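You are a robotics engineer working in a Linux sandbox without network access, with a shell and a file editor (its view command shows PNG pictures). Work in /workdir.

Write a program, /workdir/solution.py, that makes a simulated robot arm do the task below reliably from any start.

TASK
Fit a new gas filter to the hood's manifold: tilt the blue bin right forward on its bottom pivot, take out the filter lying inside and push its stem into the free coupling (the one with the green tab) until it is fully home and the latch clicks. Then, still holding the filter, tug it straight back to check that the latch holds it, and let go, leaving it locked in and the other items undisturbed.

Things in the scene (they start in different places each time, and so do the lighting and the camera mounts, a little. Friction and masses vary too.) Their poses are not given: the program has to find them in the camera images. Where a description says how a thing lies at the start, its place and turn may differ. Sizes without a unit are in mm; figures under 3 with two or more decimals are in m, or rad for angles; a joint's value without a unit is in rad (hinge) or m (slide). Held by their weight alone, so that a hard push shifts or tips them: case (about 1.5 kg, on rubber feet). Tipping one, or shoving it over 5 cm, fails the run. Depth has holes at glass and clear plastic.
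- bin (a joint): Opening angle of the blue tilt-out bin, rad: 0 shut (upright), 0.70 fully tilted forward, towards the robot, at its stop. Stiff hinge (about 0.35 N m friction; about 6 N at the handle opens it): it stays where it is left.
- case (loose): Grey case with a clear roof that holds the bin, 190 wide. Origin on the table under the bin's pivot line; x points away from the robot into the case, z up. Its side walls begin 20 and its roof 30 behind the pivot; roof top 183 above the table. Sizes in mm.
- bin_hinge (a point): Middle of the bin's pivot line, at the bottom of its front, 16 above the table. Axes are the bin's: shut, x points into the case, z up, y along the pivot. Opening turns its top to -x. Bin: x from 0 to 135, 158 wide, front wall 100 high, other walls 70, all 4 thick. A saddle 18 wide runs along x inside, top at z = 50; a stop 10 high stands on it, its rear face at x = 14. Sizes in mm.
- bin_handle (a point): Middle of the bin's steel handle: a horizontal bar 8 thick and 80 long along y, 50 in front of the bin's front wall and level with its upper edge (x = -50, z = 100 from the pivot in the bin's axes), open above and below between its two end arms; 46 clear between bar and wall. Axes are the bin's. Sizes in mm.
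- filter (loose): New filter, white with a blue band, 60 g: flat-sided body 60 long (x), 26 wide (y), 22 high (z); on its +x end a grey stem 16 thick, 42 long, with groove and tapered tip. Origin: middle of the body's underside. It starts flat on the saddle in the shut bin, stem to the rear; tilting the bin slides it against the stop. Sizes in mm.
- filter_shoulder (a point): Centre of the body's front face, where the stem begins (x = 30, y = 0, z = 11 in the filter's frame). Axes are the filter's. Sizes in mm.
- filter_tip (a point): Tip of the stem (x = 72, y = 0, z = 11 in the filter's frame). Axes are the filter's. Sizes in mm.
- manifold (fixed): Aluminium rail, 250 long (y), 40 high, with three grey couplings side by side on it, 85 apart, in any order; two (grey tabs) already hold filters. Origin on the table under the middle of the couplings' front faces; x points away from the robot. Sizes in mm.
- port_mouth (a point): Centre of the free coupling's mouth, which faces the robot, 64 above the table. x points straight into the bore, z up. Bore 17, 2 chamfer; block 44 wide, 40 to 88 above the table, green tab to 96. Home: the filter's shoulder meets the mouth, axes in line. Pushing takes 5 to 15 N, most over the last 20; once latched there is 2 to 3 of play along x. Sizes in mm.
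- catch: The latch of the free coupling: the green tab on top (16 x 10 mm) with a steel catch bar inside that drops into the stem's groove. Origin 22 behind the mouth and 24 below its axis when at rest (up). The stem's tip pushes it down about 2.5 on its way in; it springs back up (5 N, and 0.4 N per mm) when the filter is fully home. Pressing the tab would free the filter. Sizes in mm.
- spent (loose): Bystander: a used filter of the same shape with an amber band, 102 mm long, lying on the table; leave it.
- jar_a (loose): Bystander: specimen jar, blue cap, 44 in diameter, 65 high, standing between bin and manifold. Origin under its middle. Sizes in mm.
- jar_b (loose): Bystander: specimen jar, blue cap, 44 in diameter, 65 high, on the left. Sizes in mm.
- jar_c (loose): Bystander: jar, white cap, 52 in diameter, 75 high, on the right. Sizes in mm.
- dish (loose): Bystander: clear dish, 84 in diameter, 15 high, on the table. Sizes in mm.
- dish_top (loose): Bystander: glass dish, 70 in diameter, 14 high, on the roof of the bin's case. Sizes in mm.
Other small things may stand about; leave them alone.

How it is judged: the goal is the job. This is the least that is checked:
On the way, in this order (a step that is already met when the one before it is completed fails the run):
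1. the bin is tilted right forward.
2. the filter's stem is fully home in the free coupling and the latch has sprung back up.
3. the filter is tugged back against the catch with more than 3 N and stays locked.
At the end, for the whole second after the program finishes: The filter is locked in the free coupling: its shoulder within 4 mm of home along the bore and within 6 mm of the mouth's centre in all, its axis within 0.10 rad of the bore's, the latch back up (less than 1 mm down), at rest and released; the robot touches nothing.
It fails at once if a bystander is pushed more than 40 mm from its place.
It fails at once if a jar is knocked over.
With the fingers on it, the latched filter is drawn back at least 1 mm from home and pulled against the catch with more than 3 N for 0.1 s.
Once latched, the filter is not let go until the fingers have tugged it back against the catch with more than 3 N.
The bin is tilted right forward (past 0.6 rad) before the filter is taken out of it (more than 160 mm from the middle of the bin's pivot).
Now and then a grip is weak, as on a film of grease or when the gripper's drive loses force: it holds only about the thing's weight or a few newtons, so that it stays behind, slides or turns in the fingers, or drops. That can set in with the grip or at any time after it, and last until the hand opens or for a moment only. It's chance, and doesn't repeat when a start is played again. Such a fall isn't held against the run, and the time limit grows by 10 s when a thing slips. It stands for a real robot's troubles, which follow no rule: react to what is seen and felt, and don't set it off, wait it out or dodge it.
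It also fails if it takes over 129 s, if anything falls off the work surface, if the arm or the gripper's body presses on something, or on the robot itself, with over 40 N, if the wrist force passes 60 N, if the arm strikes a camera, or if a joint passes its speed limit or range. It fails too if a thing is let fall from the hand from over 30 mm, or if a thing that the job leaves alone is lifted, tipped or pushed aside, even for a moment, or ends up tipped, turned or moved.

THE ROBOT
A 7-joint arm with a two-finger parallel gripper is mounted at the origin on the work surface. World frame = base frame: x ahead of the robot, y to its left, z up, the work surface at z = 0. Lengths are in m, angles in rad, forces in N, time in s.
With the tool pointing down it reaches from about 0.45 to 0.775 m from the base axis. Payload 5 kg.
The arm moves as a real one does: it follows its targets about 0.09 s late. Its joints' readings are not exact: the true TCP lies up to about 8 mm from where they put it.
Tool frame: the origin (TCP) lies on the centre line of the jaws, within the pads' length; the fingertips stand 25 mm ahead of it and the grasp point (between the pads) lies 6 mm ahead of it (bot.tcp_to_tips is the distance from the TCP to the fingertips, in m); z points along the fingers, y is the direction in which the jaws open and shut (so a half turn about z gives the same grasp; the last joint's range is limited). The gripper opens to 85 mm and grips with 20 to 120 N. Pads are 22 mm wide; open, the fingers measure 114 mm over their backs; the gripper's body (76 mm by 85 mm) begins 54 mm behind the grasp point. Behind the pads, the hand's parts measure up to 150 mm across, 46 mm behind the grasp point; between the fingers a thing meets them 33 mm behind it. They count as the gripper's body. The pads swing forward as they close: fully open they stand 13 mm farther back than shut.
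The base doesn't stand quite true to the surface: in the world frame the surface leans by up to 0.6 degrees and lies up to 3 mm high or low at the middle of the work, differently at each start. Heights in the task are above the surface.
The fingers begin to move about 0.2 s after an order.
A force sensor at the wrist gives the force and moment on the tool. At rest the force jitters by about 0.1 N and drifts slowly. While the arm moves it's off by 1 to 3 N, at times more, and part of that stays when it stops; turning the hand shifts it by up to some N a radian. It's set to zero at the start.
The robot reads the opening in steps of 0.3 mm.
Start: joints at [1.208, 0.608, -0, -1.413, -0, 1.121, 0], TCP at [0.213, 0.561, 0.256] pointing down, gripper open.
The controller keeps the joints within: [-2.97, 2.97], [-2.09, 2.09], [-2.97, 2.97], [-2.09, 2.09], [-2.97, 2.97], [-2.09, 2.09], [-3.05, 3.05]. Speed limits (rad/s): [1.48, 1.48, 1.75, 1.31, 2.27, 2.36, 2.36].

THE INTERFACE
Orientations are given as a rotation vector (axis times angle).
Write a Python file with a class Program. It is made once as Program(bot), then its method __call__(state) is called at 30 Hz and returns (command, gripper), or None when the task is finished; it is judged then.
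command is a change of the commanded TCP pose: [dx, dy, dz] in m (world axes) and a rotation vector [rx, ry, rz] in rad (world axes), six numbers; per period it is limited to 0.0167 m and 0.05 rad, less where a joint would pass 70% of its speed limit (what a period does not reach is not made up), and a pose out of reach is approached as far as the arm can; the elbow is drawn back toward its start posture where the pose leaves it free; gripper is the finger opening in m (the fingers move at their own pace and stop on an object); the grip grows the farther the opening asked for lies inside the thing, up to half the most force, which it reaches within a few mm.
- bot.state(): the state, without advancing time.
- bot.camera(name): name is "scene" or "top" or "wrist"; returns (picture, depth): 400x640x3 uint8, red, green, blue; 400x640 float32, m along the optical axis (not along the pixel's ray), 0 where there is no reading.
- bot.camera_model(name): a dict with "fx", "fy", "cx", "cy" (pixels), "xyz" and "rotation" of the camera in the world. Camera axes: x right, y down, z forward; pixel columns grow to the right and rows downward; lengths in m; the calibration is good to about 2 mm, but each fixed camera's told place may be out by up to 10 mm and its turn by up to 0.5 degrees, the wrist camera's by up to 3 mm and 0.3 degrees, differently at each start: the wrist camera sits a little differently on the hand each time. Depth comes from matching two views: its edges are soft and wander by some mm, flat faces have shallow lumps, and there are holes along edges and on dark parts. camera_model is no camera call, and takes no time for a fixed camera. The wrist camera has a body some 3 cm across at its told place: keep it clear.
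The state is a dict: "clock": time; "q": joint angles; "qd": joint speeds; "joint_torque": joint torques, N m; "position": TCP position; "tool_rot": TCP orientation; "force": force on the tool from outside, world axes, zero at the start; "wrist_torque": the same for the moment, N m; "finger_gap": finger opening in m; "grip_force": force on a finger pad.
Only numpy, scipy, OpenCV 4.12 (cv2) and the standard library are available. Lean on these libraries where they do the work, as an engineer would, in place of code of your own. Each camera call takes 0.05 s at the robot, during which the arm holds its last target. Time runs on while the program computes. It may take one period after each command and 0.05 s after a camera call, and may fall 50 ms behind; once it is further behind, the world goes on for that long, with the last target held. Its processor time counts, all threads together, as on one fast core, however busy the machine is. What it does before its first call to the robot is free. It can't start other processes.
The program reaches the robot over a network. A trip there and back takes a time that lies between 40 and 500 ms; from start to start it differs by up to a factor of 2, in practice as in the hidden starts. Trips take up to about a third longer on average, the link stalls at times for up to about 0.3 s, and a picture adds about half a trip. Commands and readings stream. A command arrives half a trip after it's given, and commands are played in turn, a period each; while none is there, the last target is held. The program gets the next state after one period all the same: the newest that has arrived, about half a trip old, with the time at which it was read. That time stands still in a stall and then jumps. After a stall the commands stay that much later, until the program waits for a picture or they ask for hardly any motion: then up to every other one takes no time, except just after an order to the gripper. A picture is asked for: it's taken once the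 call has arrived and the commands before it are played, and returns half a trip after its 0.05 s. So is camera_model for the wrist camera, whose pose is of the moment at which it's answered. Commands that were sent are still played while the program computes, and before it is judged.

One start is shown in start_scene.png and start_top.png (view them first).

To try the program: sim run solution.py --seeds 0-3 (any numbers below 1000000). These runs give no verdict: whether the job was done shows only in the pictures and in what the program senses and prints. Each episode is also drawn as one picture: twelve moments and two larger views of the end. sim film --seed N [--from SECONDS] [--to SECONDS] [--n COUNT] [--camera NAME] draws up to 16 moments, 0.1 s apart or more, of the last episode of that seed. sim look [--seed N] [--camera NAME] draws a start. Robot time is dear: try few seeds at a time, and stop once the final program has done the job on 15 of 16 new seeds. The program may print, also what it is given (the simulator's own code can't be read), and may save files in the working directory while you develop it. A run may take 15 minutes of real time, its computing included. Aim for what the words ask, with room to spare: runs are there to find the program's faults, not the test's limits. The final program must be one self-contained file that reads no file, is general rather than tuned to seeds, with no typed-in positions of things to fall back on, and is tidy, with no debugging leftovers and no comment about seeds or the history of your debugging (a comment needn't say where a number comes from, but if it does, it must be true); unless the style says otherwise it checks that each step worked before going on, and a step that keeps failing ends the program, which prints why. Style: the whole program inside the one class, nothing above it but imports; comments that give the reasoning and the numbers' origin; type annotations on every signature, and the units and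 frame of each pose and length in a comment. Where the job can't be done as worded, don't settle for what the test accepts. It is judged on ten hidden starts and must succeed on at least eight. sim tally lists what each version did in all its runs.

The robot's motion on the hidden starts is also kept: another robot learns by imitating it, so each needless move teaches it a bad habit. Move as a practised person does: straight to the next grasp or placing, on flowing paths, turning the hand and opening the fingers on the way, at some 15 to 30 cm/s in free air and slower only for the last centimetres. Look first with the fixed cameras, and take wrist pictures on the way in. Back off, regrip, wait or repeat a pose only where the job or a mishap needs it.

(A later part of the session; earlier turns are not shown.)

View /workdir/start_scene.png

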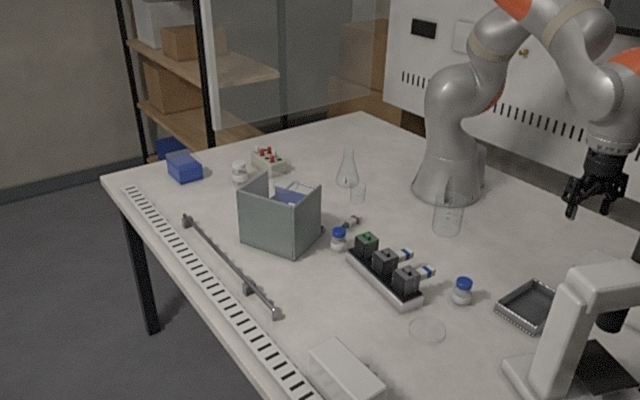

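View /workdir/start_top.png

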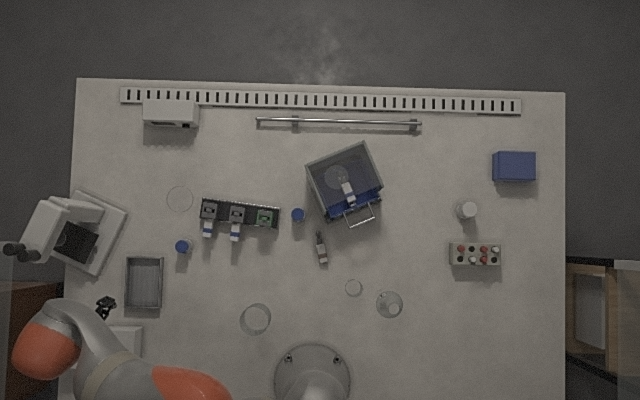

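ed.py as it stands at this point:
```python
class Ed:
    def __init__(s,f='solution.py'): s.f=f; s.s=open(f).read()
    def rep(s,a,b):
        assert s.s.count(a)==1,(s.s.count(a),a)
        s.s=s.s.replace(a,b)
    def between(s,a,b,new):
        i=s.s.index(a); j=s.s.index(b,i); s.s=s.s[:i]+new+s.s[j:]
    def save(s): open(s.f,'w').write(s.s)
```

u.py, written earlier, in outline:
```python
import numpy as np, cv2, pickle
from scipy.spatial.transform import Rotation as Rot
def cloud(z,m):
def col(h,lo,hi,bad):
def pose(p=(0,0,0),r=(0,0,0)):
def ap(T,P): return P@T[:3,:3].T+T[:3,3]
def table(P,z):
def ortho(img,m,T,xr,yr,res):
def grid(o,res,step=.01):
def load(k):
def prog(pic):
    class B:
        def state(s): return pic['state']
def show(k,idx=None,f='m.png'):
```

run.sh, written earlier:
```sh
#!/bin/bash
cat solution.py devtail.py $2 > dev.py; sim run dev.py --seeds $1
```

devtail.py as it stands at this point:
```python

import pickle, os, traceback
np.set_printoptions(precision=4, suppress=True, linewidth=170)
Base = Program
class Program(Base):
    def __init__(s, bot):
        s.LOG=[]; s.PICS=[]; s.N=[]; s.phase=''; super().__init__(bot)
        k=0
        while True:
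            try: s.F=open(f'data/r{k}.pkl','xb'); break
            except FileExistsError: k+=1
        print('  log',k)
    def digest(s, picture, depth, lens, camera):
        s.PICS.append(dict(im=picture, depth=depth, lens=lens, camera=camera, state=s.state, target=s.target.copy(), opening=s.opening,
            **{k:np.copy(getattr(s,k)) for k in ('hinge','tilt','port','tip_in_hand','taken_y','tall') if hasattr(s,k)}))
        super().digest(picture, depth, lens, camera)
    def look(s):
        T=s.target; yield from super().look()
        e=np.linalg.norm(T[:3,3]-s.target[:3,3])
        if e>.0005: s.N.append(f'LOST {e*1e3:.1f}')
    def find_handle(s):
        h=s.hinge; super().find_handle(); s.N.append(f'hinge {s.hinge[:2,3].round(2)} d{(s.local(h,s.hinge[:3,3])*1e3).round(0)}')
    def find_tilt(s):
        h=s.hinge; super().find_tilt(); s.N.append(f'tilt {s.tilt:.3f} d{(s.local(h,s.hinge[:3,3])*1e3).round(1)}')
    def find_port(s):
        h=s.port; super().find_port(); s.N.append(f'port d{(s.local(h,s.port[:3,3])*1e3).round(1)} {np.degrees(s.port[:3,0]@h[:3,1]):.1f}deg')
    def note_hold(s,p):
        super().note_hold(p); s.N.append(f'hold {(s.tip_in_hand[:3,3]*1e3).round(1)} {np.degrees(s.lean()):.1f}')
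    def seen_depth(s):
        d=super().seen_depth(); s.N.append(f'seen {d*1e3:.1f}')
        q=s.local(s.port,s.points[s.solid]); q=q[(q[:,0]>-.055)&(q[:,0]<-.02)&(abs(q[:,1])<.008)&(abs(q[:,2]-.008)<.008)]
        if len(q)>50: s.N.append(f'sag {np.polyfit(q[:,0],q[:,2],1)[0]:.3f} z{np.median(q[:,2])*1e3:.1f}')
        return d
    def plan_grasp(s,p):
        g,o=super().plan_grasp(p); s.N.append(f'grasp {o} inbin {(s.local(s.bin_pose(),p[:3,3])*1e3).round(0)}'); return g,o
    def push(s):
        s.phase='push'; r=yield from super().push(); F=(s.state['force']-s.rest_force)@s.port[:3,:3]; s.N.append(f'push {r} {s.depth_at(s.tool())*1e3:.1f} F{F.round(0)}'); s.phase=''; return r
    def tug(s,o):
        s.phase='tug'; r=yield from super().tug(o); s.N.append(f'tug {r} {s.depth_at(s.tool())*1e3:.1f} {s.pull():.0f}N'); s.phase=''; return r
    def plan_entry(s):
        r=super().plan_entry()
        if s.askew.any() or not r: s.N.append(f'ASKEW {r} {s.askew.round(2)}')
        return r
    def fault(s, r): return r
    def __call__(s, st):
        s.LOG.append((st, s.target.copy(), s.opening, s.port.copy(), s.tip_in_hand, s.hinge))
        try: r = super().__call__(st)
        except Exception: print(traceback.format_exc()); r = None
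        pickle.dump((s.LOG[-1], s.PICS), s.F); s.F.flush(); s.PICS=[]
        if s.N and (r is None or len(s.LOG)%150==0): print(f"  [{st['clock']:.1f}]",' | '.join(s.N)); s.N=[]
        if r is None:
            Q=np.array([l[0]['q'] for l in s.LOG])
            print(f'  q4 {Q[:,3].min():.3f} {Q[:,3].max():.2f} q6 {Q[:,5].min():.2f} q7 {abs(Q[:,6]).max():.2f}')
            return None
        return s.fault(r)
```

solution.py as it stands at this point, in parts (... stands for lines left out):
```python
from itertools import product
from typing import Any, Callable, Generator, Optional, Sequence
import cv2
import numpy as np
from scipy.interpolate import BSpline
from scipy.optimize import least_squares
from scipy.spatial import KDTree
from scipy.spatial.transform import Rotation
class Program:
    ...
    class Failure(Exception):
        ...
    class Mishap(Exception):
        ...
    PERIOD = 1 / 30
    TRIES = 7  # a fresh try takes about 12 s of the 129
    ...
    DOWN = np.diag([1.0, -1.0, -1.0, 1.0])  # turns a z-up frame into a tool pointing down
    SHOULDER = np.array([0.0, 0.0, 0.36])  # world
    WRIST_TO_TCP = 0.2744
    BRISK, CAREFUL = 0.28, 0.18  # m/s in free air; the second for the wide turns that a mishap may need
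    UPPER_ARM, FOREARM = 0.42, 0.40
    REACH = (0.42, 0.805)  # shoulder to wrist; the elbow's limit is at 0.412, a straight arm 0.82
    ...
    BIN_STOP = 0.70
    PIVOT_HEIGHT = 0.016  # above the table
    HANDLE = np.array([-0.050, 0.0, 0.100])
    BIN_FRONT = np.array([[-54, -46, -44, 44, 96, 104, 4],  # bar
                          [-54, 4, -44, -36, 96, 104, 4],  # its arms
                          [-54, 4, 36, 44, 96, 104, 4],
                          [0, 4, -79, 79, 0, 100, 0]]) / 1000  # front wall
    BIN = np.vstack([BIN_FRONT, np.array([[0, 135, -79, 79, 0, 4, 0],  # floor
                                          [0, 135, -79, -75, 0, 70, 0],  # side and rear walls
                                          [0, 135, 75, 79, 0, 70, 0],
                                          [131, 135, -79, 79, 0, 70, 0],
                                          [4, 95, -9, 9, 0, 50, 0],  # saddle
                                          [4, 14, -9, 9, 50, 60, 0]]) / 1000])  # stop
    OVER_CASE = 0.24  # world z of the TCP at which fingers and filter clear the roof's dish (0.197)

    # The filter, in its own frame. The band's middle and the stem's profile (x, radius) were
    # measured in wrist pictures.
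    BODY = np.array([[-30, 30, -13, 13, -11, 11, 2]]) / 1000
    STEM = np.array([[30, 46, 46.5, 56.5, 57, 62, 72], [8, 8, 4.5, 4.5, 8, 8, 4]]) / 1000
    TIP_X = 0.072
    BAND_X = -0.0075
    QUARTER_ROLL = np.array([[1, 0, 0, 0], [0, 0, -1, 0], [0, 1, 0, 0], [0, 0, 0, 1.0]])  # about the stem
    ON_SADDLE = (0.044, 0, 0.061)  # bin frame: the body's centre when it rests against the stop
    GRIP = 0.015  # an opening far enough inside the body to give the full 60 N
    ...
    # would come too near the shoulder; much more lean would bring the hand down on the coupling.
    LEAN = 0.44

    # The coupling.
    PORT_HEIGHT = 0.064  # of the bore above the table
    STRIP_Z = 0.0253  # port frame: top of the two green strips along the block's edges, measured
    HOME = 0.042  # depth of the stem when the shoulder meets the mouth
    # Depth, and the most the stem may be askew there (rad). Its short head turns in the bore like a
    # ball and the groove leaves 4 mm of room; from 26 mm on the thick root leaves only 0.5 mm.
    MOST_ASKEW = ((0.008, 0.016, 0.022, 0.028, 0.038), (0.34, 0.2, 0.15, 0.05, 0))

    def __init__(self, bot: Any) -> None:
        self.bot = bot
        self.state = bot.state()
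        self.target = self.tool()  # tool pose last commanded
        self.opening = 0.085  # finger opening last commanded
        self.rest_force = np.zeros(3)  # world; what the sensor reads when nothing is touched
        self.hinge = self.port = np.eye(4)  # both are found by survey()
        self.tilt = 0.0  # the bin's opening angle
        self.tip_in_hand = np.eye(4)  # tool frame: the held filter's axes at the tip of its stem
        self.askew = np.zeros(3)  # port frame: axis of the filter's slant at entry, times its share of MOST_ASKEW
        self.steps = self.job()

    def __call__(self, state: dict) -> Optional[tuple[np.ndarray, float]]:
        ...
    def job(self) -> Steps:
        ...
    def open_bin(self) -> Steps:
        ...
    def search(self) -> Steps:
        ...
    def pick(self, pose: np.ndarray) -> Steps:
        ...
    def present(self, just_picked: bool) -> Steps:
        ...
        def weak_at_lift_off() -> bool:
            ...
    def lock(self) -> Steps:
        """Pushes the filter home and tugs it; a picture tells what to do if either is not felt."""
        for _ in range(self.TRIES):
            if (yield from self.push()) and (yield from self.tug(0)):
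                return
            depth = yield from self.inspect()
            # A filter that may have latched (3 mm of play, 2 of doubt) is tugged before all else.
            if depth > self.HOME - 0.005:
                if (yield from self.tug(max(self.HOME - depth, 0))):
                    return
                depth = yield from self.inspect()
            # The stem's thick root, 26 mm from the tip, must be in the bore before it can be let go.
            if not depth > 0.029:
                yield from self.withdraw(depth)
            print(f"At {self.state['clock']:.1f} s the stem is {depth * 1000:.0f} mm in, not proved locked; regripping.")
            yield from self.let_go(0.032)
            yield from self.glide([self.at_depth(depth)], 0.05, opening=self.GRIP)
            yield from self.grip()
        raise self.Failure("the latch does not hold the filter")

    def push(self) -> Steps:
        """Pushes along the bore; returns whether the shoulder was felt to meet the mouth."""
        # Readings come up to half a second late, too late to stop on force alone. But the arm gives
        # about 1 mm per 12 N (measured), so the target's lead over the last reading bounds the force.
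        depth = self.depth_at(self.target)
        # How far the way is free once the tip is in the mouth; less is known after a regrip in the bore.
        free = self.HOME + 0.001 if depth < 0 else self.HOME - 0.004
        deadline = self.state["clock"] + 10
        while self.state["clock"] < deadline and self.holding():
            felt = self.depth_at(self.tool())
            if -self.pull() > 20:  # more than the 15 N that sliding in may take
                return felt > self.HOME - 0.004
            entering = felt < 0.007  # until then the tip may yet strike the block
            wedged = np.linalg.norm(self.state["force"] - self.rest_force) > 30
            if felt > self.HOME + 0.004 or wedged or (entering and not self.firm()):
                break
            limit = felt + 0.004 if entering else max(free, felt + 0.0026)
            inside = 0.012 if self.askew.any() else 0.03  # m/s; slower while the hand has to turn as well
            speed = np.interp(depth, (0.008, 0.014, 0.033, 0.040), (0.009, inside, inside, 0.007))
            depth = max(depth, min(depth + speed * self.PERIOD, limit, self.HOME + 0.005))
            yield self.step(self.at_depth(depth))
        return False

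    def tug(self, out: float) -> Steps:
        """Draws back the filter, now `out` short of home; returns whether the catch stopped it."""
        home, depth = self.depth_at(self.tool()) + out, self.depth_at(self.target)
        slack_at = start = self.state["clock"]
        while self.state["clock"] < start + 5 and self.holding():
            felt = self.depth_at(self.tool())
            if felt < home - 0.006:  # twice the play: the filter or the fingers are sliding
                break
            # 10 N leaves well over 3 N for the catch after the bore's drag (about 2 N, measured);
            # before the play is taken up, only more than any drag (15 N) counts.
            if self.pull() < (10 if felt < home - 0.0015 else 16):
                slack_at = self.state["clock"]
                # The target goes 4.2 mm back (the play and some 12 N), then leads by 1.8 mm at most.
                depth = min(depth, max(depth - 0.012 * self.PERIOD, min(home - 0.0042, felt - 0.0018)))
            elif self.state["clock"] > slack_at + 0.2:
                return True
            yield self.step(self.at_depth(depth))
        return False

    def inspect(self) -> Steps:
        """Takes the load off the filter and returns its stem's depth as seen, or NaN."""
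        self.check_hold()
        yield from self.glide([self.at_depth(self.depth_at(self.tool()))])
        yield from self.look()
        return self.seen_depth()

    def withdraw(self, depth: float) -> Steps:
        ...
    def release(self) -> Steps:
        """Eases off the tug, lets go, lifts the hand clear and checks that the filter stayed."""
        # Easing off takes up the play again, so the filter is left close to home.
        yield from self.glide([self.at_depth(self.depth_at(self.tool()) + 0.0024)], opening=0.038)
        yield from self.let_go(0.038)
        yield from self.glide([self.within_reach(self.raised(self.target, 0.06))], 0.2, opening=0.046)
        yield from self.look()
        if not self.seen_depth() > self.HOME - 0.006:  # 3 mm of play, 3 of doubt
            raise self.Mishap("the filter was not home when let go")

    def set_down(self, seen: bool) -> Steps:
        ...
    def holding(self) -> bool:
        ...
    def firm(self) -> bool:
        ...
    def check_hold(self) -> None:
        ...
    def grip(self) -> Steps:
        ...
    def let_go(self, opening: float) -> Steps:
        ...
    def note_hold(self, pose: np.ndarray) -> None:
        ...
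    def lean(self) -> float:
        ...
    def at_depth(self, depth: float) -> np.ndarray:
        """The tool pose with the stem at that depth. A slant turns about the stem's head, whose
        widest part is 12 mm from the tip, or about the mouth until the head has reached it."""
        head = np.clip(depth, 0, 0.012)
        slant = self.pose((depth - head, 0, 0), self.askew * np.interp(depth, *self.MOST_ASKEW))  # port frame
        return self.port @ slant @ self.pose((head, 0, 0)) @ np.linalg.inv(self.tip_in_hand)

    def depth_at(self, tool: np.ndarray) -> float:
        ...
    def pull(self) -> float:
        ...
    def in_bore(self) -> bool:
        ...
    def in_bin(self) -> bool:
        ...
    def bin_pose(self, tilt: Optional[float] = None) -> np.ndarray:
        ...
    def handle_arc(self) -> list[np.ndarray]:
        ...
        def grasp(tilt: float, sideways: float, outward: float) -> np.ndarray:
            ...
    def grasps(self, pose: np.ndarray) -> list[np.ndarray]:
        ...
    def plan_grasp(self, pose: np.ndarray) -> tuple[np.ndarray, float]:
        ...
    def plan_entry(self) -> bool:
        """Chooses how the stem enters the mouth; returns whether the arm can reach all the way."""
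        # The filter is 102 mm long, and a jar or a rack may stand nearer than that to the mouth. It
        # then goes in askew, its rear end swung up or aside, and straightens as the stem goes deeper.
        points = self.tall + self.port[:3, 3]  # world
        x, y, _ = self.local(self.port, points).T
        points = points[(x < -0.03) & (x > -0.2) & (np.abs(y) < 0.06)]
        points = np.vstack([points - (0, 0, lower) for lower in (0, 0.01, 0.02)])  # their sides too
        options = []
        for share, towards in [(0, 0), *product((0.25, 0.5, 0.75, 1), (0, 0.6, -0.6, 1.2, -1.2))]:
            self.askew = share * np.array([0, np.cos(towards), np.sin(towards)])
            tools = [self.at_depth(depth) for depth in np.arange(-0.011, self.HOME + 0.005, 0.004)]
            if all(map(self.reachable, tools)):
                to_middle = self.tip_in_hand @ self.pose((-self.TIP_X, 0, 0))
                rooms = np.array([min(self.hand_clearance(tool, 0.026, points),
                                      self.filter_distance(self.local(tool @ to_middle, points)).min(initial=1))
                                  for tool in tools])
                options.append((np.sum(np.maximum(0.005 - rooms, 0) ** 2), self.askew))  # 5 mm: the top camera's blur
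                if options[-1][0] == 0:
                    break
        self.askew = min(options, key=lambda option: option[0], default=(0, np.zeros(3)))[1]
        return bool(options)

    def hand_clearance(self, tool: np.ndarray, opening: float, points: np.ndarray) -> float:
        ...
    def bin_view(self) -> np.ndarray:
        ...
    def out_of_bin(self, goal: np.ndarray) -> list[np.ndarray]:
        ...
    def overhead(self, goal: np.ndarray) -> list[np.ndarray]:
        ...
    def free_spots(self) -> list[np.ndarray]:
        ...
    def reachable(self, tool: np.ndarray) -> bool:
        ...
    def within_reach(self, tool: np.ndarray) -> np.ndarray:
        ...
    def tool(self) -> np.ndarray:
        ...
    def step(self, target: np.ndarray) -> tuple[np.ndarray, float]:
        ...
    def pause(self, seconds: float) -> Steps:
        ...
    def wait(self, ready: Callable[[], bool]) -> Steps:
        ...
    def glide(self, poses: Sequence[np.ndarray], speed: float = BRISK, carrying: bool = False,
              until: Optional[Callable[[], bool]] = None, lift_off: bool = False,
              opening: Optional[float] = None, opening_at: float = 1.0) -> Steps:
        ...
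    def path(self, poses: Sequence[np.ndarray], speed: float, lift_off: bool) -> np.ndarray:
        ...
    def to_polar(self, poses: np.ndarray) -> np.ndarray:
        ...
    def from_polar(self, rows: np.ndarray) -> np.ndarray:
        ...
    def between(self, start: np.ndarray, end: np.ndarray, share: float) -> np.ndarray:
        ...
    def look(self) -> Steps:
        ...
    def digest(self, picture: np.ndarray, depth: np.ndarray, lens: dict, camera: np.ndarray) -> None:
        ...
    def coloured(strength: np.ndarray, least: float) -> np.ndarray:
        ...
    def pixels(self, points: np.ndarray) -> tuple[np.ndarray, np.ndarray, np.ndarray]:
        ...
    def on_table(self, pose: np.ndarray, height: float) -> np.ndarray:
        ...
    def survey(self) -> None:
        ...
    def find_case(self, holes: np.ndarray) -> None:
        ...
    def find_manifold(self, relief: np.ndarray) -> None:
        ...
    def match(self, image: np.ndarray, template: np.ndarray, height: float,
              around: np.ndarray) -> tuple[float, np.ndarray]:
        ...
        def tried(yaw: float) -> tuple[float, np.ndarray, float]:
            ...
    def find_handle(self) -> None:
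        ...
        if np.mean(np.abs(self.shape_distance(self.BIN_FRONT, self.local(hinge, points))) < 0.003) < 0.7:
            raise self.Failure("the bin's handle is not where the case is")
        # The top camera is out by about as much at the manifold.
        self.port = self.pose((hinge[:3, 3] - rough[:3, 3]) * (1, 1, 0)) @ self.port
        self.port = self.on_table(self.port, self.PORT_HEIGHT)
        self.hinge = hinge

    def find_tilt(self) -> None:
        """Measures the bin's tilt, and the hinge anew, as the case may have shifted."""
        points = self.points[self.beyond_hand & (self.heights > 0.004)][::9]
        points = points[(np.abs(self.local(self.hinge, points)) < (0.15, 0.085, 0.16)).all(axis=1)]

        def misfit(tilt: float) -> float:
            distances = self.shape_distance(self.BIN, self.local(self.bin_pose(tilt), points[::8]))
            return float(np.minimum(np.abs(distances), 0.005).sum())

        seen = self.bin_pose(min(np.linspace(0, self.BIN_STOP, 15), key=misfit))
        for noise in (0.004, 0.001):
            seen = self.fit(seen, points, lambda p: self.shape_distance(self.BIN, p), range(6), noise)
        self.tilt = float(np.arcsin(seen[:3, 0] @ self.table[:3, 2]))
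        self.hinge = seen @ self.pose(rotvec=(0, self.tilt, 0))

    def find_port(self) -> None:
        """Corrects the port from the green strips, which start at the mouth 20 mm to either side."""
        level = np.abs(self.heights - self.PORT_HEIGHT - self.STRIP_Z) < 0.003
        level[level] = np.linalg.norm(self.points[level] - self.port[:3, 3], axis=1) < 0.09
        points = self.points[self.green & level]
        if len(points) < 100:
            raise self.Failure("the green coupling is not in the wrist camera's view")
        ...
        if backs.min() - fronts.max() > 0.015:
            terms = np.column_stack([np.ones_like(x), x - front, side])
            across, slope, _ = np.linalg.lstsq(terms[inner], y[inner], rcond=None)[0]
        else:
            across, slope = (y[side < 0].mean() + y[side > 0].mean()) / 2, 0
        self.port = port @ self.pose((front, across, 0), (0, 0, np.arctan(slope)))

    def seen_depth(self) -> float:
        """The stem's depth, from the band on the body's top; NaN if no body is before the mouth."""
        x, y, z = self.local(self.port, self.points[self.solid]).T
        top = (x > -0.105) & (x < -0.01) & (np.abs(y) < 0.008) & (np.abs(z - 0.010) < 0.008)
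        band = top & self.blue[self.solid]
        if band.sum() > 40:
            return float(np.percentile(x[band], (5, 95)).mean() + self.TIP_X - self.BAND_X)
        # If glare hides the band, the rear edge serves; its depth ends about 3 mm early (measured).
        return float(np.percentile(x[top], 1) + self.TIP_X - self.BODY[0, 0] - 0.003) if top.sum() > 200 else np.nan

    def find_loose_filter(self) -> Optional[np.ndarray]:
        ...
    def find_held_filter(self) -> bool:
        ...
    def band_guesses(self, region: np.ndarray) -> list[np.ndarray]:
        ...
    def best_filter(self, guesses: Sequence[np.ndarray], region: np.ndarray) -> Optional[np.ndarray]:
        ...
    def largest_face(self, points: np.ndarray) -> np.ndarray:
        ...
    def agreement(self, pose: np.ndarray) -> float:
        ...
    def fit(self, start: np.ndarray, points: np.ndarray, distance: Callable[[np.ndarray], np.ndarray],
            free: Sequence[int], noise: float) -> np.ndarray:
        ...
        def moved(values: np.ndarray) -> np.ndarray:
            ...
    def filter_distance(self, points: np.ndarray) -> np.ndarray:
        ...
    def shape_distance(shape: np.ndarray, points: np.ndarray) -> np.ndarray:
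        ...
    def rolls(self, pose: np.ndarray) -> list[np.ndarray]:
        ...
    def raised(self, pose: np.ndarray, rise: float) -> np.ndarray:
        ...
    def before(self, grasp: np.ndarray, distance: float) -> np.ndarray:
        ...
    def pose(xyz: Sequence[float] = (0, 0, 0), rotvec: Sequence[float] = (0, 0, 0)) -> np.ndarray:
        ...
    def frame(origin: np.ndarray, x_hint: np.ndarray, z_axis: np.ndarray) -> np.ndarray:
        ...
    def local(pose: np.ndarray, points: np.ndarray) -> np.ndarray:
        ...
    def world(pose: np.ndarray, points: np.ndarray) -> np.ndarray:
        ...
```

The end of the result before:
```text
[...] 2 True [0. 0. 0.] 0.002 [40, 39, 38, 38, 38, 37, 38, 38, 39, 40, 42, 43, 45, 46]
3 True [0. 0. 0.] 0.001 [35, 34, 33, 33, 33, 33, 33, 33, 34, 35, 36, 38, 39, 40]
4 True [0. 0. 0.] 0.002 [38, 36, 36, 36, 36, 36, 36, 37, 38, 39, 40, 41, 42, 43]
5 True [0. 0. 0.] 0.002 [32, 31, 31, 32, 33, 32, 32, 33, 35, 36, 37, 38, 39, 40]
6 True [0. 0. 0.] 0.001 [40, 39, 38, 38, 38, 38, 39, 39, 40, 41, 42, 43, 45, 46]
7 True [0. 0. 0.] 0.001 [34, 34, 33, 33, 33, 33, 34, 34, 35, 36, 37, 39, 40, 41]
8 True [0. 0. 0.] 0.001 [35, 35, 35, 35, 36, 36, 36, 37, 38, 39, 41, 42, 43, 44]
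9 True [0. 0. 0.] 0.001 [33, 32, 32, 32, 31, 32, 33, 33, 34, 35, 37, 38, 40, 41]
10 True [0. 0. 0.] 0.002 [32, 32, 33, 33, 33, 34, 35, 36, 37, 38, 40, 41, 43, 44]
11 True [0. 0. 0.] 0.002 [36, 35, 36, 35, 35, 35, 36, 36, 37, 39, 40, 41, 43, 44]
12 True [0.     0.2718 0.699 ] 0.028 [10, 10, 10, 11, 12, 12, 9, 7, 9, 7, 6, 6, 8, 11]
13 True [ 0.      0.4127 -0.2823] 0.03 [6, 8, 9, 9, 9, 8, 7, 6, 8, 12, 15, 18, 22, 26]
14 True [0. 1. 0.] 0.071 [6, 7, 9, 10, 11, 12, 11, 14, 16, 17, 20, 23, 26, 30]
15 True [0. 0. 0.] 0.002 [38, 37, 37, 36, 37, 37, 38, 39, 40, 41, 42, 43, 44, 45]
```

```bash
cd /workdir; python3 - <<'E'
from ed import Ed
e=Ed()
e.between("    def find_tilt(self)","        self.tilt = float(np.arcsin",'''    def find_tilt(self) -> None:
        """Measures the bin's tilt, and the hinge anew, as the case may have shifted."""
        points = self.points[self.solid & self.beyond_hand & (self.heights > 0.004)][::7]
        x, y, z = np.abs(self.local(self.hinge, points)).T
        points = points[(x < 0.15) & (y > 0.025) & (y < 0.087) & (z < 0.16)]  # either side of the filter

        # Only the inside is seen. With the walls thickened outward, none can be taken for its far face.
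        def distance(in_bin: np.ndarray) -> np.ndarray:
            return self.shape_distance(self.BIN_INSIDE, in_bin)

        def misfit(tilt: float) -> float:
            return float(np.minimum(np.abs(distance(self.local(self.bin_pose(tilt), points[::8]))), 0.005).sum())

        seen = self.bin_pose(min(np.linspace(0, self.BIN_STOP, 15), key=misfit))
        for noise in (0.004, 0.001):
            seen = self.fit(seen, points, distance, range(6), noise)
''')
e.rep('''    OVER_CASE =''','''    BIN_INSIDE = np.vstack([BIN_FRONT[:3], np.array([[-26, 4, -99, 99, -26, 100, 0],
                                                     [-26, 135, -99, 99, -26, 4, 0],
                                                     [-26, 135, -99, -75, -26, 70, 0],
                                                     [-26, 135, 75, 99, -26, 70, 0]]) / 1000])  # see find_tilt()
    OVER_CASE =''')
e.save()
E
cat > t13.py <<'E'
from u import *
rng=np.random.default_rng(0)
for k in range(2,19):
    L,P=load(k); p=prog(P[2]); h=p.hinge; r=[]
    for j in range(12):
        p.hinge=h@pose(rng.uniform(-.005,.005,3)*(j>0),(0,0,rng.uniform(-.03,.03)*(j>0))); p.find_tilt(); r.append([p.tilt,*(p.local(h,p.hinge[:3,3])*1e3)])
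    r=np.array(r); print(k,r[0].round(3),np.ptp(r,axis=0).round(3))
L,P=load(9); p=prog(P[3]); p.find_tilt(); print(p.tilt)
E
OMP_NUM_THREADS=1 python3 t13.py; ./run.sh 13 ; ./run.sh 36; ./run.sh 49; ./run.sh 65
```

```text
2 [ 0.674  2.093 -2.214 -0.084] [0.005 0.321 0.141 0.107]
3 [ 0.683 -1.663  0.986 -0.712] [0.004 0.218 0.241 0.132]
4 [ 0.7   -0.977 -2.386  0.266] [0.003 0.124 0.131 0.078]
5 [ 0.698 -1.629  1.126 -0.166] [0.003 0.19  0.063 0.114]
6 [0.701 0.255 0.538 0.93 ] [0.004 0.252 0.101 0.105]
7 [ 0.702  1.768 -0.425  0.842] [0.002 0.077 0.194 0.119]
8 [0.701 0.523 0.258 0.935] [0.006 0.254 0.139 0.093]
9 [ 0.702  1.773 -0.475  0.956] [0.005 0.202 0.158 0.066]
10 [ 0.7   -0.17  -0.632  0.995] [0.004 0.265 0.126 0.094]
11 [ 0.703 -0.43   0.951  0.795] [0.002 0.166 0.217 0.131]
12 [ 0.696 -0.042  3.133  0.33 ] [0.005 0.377 0.143 0.135]
13 [ 0.701 -0.215  1.505  0.425] [0.003 0.248 0.084 0.124]
14 [ 0.698  0.138 -1.878  0.568] [0.005 0.242 0.131 0.114]
15 [ 0.701 -0.267  1.007  0.293] [0.003 0.145 0.19  0.062]
16 [0.697 0.017 3.228 0.286] [0.003 0.196 0.12  0.063]
17 [ 0.7    1.493 -5.129  0.927] [0.005 0.34  0.197 0.165]
18 [ 0.699 -0.511 -2.528  0.403] [0.002 0.115 0.166 0.107]
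0.532923368988156
seed 13: ran (42.28 s, 0.62 s of it while the program computed)
  peaks (forces smoothed over 0.04 s; joint_speed as a share of its limit): {'wrist_N': 27.36, 'joint_speed': 0.57}
  printed:
      log 19
      [6.6] hinge [ 0.51 -0.17] d[-13.  -1.   8.]
      [12.3] tilt 0.699 d[-0.3 -2.5  0.4] | grasp 0.046 inbin [44. -2. 61.]
    At 17.7 s the grip faltered; trying again.
      [18.1] hold [ 71.4   0.  -12.2] 25.2 | port d[-2.8 -9.3 -4.6] 0.3deg | hold [ 70.5   2.2 -12.4] 25.7 | ASKEW True [0.   0.18 0.47]
      [23.7] port d[-0.2 -0.2  0.1] -0.1deg | hold [72.4  1.2 -6.3] 21.9
    At 24.2 s the filter sat badly in the fingers and was put down; trying again.
      [30.4] grasp 0.035 inbin [-153.  494.  123.] | hold [ 71.4   0.  -12.2] 25.2 | port d[-0.   0.2 -0.1] 0.1deg | hold [ 71.5   0.4 -11.9] 25.2 | ASKEW True [0.   0.18 0.47]
    Done: the filter is locked in and has held a tug.
      [40.2] push True 42.2 F[-22.   2.   2.] | tug True 38.5 16N | seen 40.7 | sag 0.050 z9.3
      q4 -2.013 -1.12 q6 0.37 q7 1.92
seed 13 drawn, picture: /workdir/pics/film_39_13.png
1 run
seed 36: ran (26.8 s, 0.34 s of it while the program computed)
  peaks (forces smoothed over 0.04 s; joint_speed as a share of its limit): {'wrist_N': 28.18, 'joint_speed': 0.54}
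  printed:
      log 20
      [6.2] hinge [0.54 0.22] d[  1.   9. -13.]
      [11.9] tilt 0.697 d[ 1.6 -2.5  0.9] | grasp 0.046 inbin [44.  3. 61.] | hold [ 71.4  -0.  -12.2] 25.2
      [17.6] port d[ 4.2 -3.1  3.9] 0.4deg | hold [ 71.4   0.2 -12.6] 25.3 | ASKEW True [ 0.    0.41 -0.28]
      [22.5] push True 41.4 F[-20.   1.   3.]
    Done: the filter is locked in and has held a tug.
      [24.8] tug True 37.7 16N | seen 39.8 | sag 0.048 z8.4
      q4 -1.890 -0.91 q6 0.41 q7 1.26
seed 36 drawn, picture: /workdir/pics/film_40_36.png
1 run
seed 49: ran (110.72 s, 1.68 s of it while the program computed)
  peaks (forces smoothed over 0.04 s; joint_speed as a share of its limit): {'wrist_N': 31.34, 'joint_speed': 0.59}
  printed:
      log 21
      [6.0] hinge [0.44 0.31] d[-6.  2. -3.]
      [11.5] tilt 0.706 d[ 2.1 -2.4  0.9] | grasp 0.046 inbin [44.  3. 61.] | hold [ 71.4   0.  -12.2] 25.2
      [17.0] port d[13.6 -0.4 -1.7] 1.9deg | hold [ 70.9   0.1 -12. ] 25.3 | ASKEW True [0. 1. 0.]
      [22.8] push False 24.3 F[-22.   1.   2.] | LOST 0.8 | seen 28.2 | sag -0.097 z14.9 | LOST 0.7 | hold [ 71.    0.  -11.5] 24.9
    At 26.9 s the filter slid in the fingers and was put down; trying again.
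      [28.3] grasp 0.046 inbin [-166. -630.  129.]
      [33.8] hold [ 71.4  -0.  -12.2] 25.2 | port d[ 0.2  0.2 -0.1] 0.1deg | hold [ 71.4   1.1 -12.3] 25.5 | ASKEW True [0. 1. 0.]
      [39.2] push False 24.5 F[-23.  -2.   2.] | LOST 0.8 | seen 28.0 | sag -0.101 z14.8
      [44.6] LOST 0.7 | hold [ 71.7   0.8 -11.8] 25.0
    At 45.1 s the filter slid in the fingers and was put down; trying again.
      [50.1] grasp 0.046 inbin [-166. -627.  129.] | hold [ 71.4   0.  -12.2] 25.2
      [55.6] port d[0.  0.  0.3] 0.1deg | hold [ 71.7   0.7 -12.2] 25.2 | ASKEW True [0.   0.62 0.42] | push False 25.0 F[-21.  -1.   0.]
    At 57.7 s the stem jammed; trying again.
      [61.6] seen 26.0 | sag -0.076 z13.5 | port d[0.  0.2 0. ] -0.3deg | hold [ 71.6   0.8 -12.2] 25.3 | ASKEW True [0. 1. 0.]
      [67.4] push False 24.2 F[-22.  -3.   0.] | LOST 0.9 | seen 28.3 | sag -0.104 z14.8 | LOST 0.8 | hold [ 71.6   1.  -11.9] 25.0
    At 72.3 s the filter slid in the fingers and was put down; trying again.
      [78.3] grasp 0.046 inbin [-166. -626.  129.] | hold [ 71.4  -0.  -12.2] 25.2 | port d[ 0.1 -0.2 -0. ] 0.2deg | hold [ 71.6   0.7 -12.2] 25.3 | ASKEW True [0. 1. 0.]
    At 83.5 s the stem is 29 mm in, not proved locked; regripping.
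      [83.7] push False 24.2 F[-22.  -2.   0.] | LOST 0.8 | seen 29.3 | sag -0.106 z14.8
    At 87.8 s the fingers missed the filter; trying again.
      [89.2] LOST 0.9 | grasp 0.046 inbin [ -55. -741.   65.]
      [94.7] hold [ 71.4  -0.  -12.2] 25.2
    At 97.3 s the stem jammed; trying again.
      [100.5] push False 24.4 F[-20.  -2.  -1.] | LOST 0.8 | seen 27.6 | sag -0.092 z14.8 | LOST 0.8 | port d[0.1 0.2 0.1] 0.2deg | hold [ 70.9  -0.2 -12.2] 25.3 | ASKEW True [0.   0.62 0.42]
    Done: the filter is locked in and has held a tug.
      [108.9] push True 40.7 F[-21.  -1.  -1.] | tug True 37.3 14N | seen 39.2 | sag 0.038 z8.2
      q4 -2.022 -0.52 q6 0.35 q7 1.11
seed 49 drawn, picture: /workdir/pics/film_41_49.png
1 run
seed 65: ran (41.35 s, 0.57 s of it while the program computed)
  peaks (forces smoothed over 0.04 s; joint_speed as a share of its limit): {'wrist_N': 27.99, 'joint_speed': 0.55}
  printed:
      log 22
      [6.1] hinge [ 0.61 -0.15] d[ -7.  -2. -10.]
      [11.7] tilt 0.700 d[-0.2  0.9  0.3] | grasp 0.046 inbin [44.  1. 61.]
      [17.2] hold [ 71.4  -0.  -12.2] 25.2 | port d[-10.6   2.9  -4.5] 3.8deg | hold [ 71.3  -2.3 -12.7] 25.3 | ASKEW True [0.   0.41 0.28]
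      [23.2] push False -2.0 F[-0.  0. -1.] | seen 27.4 | sag -0.414 z7.6 | hold [75.  -1.5 -4.5] 20.2
    At 24.6 s the filter slid in the fingers and was put down; trying again.
      [28.7] grasp 0.046 inbin [-226.  537.  186.] | hold [ 71.4   0.  -12.2] 25.2
      [34.2] port d[-0.2  0.1 -0.1] -0.2deg | hold [ 71.6  -1.4 -12.7] 25.1 | ASKEW True [0.   0.41 0.28]
      [39.2] push True 42.6 F[-21.  -1.   5.] | tug True 38.9 16N
    Done: the filter is locked in and has held a tug.
      [39.5] seen 40.2 | sag 0.038 z9.4
      q4 -1.764 -0.90 q6 0.48 q7 1.76
seed 65 drawn, picture: /workdir/pics/film_42_65.png
1 run
```

```bash
cd /workdir; python3 - <<'E'
from ed import Ed
e=Ed()
e.between("    # Depth, and the most the stem","    def __init__",'''    # How far the stem may be askew (rad) at each depth. Its short head turns in the bore like a ball
    # and the groove leaves 4 mm of room; from 26 mm on the thick root leaves only 0.5 mm. Nose down
    # it must be straight sooner, or the tip stubs on the catch bar 22 mm in.
    ASKEW_DEPTHS = (0.008, 0.015, 0.020, 0.023, 0.028, 0.038)
    MOST_PITCH = (0.34, 0.2, 0.07, 0.025, 0, 0)
    MOST_YAW = (0.34, 0.2, 0.16, 0.12, 0.05, 0)

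''')
e.rep("self.askew = np.zeros(3)  # port frame: axis of the filter's slant at entry, times its share of MOST_ASKEW","self.askew = np.zeros(2)  # the filter's slant at entry, as shares of MOST_PITCH and MOST_YAW")
e.rep('''        slant = self.pose((depth - head, 0, 0), self.askew * np.interp(depth, *self.MOST_ASKEW))  # port frame
''','''        pitch, yaw = self.askew * [np.interp(depth, self.ASKEW_DEPTHS, most) for most in (self.MOST_PITCH, self.MOST_YAW)]
        slant = self.pose((depth - head, 0, 0), (0, pitch, yaw))  # port frame
''')
e.rep("share * np.array([0, np.cos(towards), np.sin(towards)])","share * np.array([np.cos(towards), np.sin(towards)])")
e.rep("default=(0, np.zeros(3))","default=(0, np.zeros(2))")
e.rep('''        yield from self.glide([self.at_depth(self.depth_at(self.tool()))])
        yield from self.look()
        return self.seen_depth()
''','''        felt = self.depth_at(self.tool())
        yield from self.glide([self.at_depth(felt)])
        yield from self.look()
        # Two failed tugs slide the fingers back by some 16 mm; a greater depth is a misreading.
        return np.minimum(self.seen_depth(felt), felt + 0.018)
''')
e.rep("self.seen_depth() > self.HOME","self.seen_depth(self.HOME) > self.HOME")
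e.rep('''    def seen_depth(self) -> float:
        """The stem's depth, from the band on the body's top; NaN if no body is before the mouth."""
        x, y, z = self.local(self.port, self.points[self.solid]).T
''','''    def seen_depth(self, expected: float) -> float:
        """The stem's depth, from the band on the body's top; NaN if no body is before the mouth."""
        # The port frame, slanted as the filter is at the expected depth.
        slanted = self.at_depth(expected) @ self.tip_in_hand @ self.pose((-expected, 0, 0))
        x, y, z = self.local(slanted, self.points[self.solid]).T
''')
e.rep("if not depth > 0.029:","if not depth > 0.031:")
e.rep("must be in the bore before","must be well in the bore before")
e.save()
e=Ed('devtail.py'); e.rep("def seen_depth(s):\n        d=super().seen_depth()","def seen_depth(s,x):\n        d=super().seen_depth(x)"); e.save()
E
cat > t14.py <<'E'
from u import *
import sys
for k in map(int,sys.argv[1:]):
    L,P=load(k); port=P[-1]['port']; o=[]
    for i in range(3,len(P)):
        p=prog(P[i]); Q=p.local(port,p.points[p.blue&p.solid&(abs(p.heights-.065)<.003)]); Q=Q[(Q[:,0]<-.05)&(Q[:,0]>-.16)&(Q[:,1]>0)&(Q[:,1]<.06)]
        if len(Q)>100: print(k,i,len(Q),(np.percentile(Q[:,:2],[1,99],axis=0).T*1e3).round(1).tolist())
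E
python3 t14.py 22 19; python3 -c "
from u import *
L,P=load(22); show(22,[3,5,len(P)-1])"; ./run.sh 49;  sed -i 's/.02585/.02594/' f_weak.py;(echo "PHASE='push';AT=0.012"; cat f_weak.py) > fa.py; (echo "PHASE='tug';AT=0.0"; cat f_weak.py) > fb.py; ./run.sh 42 fa.py; ./run.sh 51 fb.py
```

View /workdir/m.png

```text
22 3 902 [[-93.3, -60.2], [28.8, 48.4]]
22 4 2342 [[-94.0, -59.2], [13.2, 47.8]]
22 5 2876 [[-95.0, -59.7], [13.0, 48.1]]
22 6 6444 [[-96.8, -61.9], [12.0, 48.4]]
22 7 1531 [[-96.5, -60.3], [22.4, 48.4]]
22 8 1400 [[-94.5, -59.9], [14.5, 49.1]]
19 4 250 [[-108.1, -91.9], [25.8, 39.3]]
19 5 4399 [[-128.2, -92.8], [4.2, 40.0]]
19 6 325 [[-111.5, -92.4], [24.9, 39.8]]
19 7 898 [[-125.4, -91.2], [5.4, 34.9]]
seed 49: ran (26.44 s, 0.37 s of it while the program computed)
  peaks (forces smoothed over 0.04 s; joint_speed as a share of its limit): {'wrist_N': 27.72, 'joint_speed': 0.59}
  printed:
      log 23
      [5.9] hinge [0.44 0.31] d[-6.  2. -4.]
    At 9.9 s the grip went weak; gripping again.
      [11.4] tilt 0.704 d[ 1.8 -2.4  1. ] | grasp 0.046 inbin [45.  3. 61.] | hold [ 71.4  -0.  -12.2] 25.2
      [16.9] port d[13.6 -0.3 -1.5] 1.8deg | hold [ 70.8  -2.5 -11. ] 24.9 | ASKEW True [1. 0.]
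    Done: the filter is locked in and has held a tug.
      [24.7] push True 41.0 F[-20.   6.  -0.] | tug True 37.9 14N | seen 39.3 | sag 0.035 z8.3
      q4 -2.023 -0.51 q6 0.35 q7 1.11
seed 49 drawn, picture: /workdir/pics/film_43_49.png
1 run
seed 42: ran (33.06 s, 0.32 s of it while the program computed)
  peaks (forces smoothed over 0.04 s; joint_speed as a share of its limit): {'wrist_N': 29.72, 'joint_speed': 0.51}
  printed:
      log 24
      [6.5] hinge [0.51 0.1 ] d[-9.  6. -7.]
      [12.2] tilt 0.702 d[1.  0.5 0.7] | grasp 0.046 inbin [45.  2. 61.] | hold [ 71.4   0.  -12.2] 25.2
    WEAK 17.775
      [17.9] port d[2.1 5.  1.8] 1.4deg | hold [ 69.9  -1.7 -12.4] 25.6
      [23.6] push False 46.0 F[-8.  0. -0.] | seen 41.1 | sag -0.004 z11.5
    At 25.0 s the stem is 40 mm in, not proved locked; regripping.
      [29.2] tug False 40.9 3N | seen 39.6 | sag 0.026 z9.8 | push True 41.4 F[-21.   1.   9.]
    Done: the filter is locked in and has held a tug.
      [31.0] tug True 37.7 15N | seen 39.7 | sag 0.054 z8.9
      q4 -2.062 -1.34 q6 0.33 q7 1.42
seed 42 drawn, picture: /workdir/pics/film_44_42.png
1 run
seed 51: ran (27.37 s, 0.33 s of it while the program computed)
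  peaks (forces smoothed over 0.04 s; joint_speed as a share of its limit): {'wrist_N': 34.53, 'joint_speed': 0.58}
  printed:
      log 25
      [6.8] hinge [ 0.5  -0.25] d[ 3. -1. -6.]
      [12.7] tilt 0.702 d[ 2.9 -5.6  1.1] | grasp 0.046 inbin [43.  3. 61.]
      [18.3] hold [ 71.4   0.  -12.2] 25.2 | port d[-4.  -2.1 -2.8] 1.5deg | hold [ 71.1  -1.3 -12.6] 25.5
    WEAK 22.1667
      [23.3] push True 41.2 F[-21.  -7.   3.]
    Done: the filter is locked in and has held a tug.
      [25.2] tug True 37.8 12N | seen 40.0 | sag 0.050 z9.0
      q4 -1.975 -0.70 q6 0.36 q7 1.72
seed 51 drawn, picture: /workdir/pics/film_45_51.png
1 run
```

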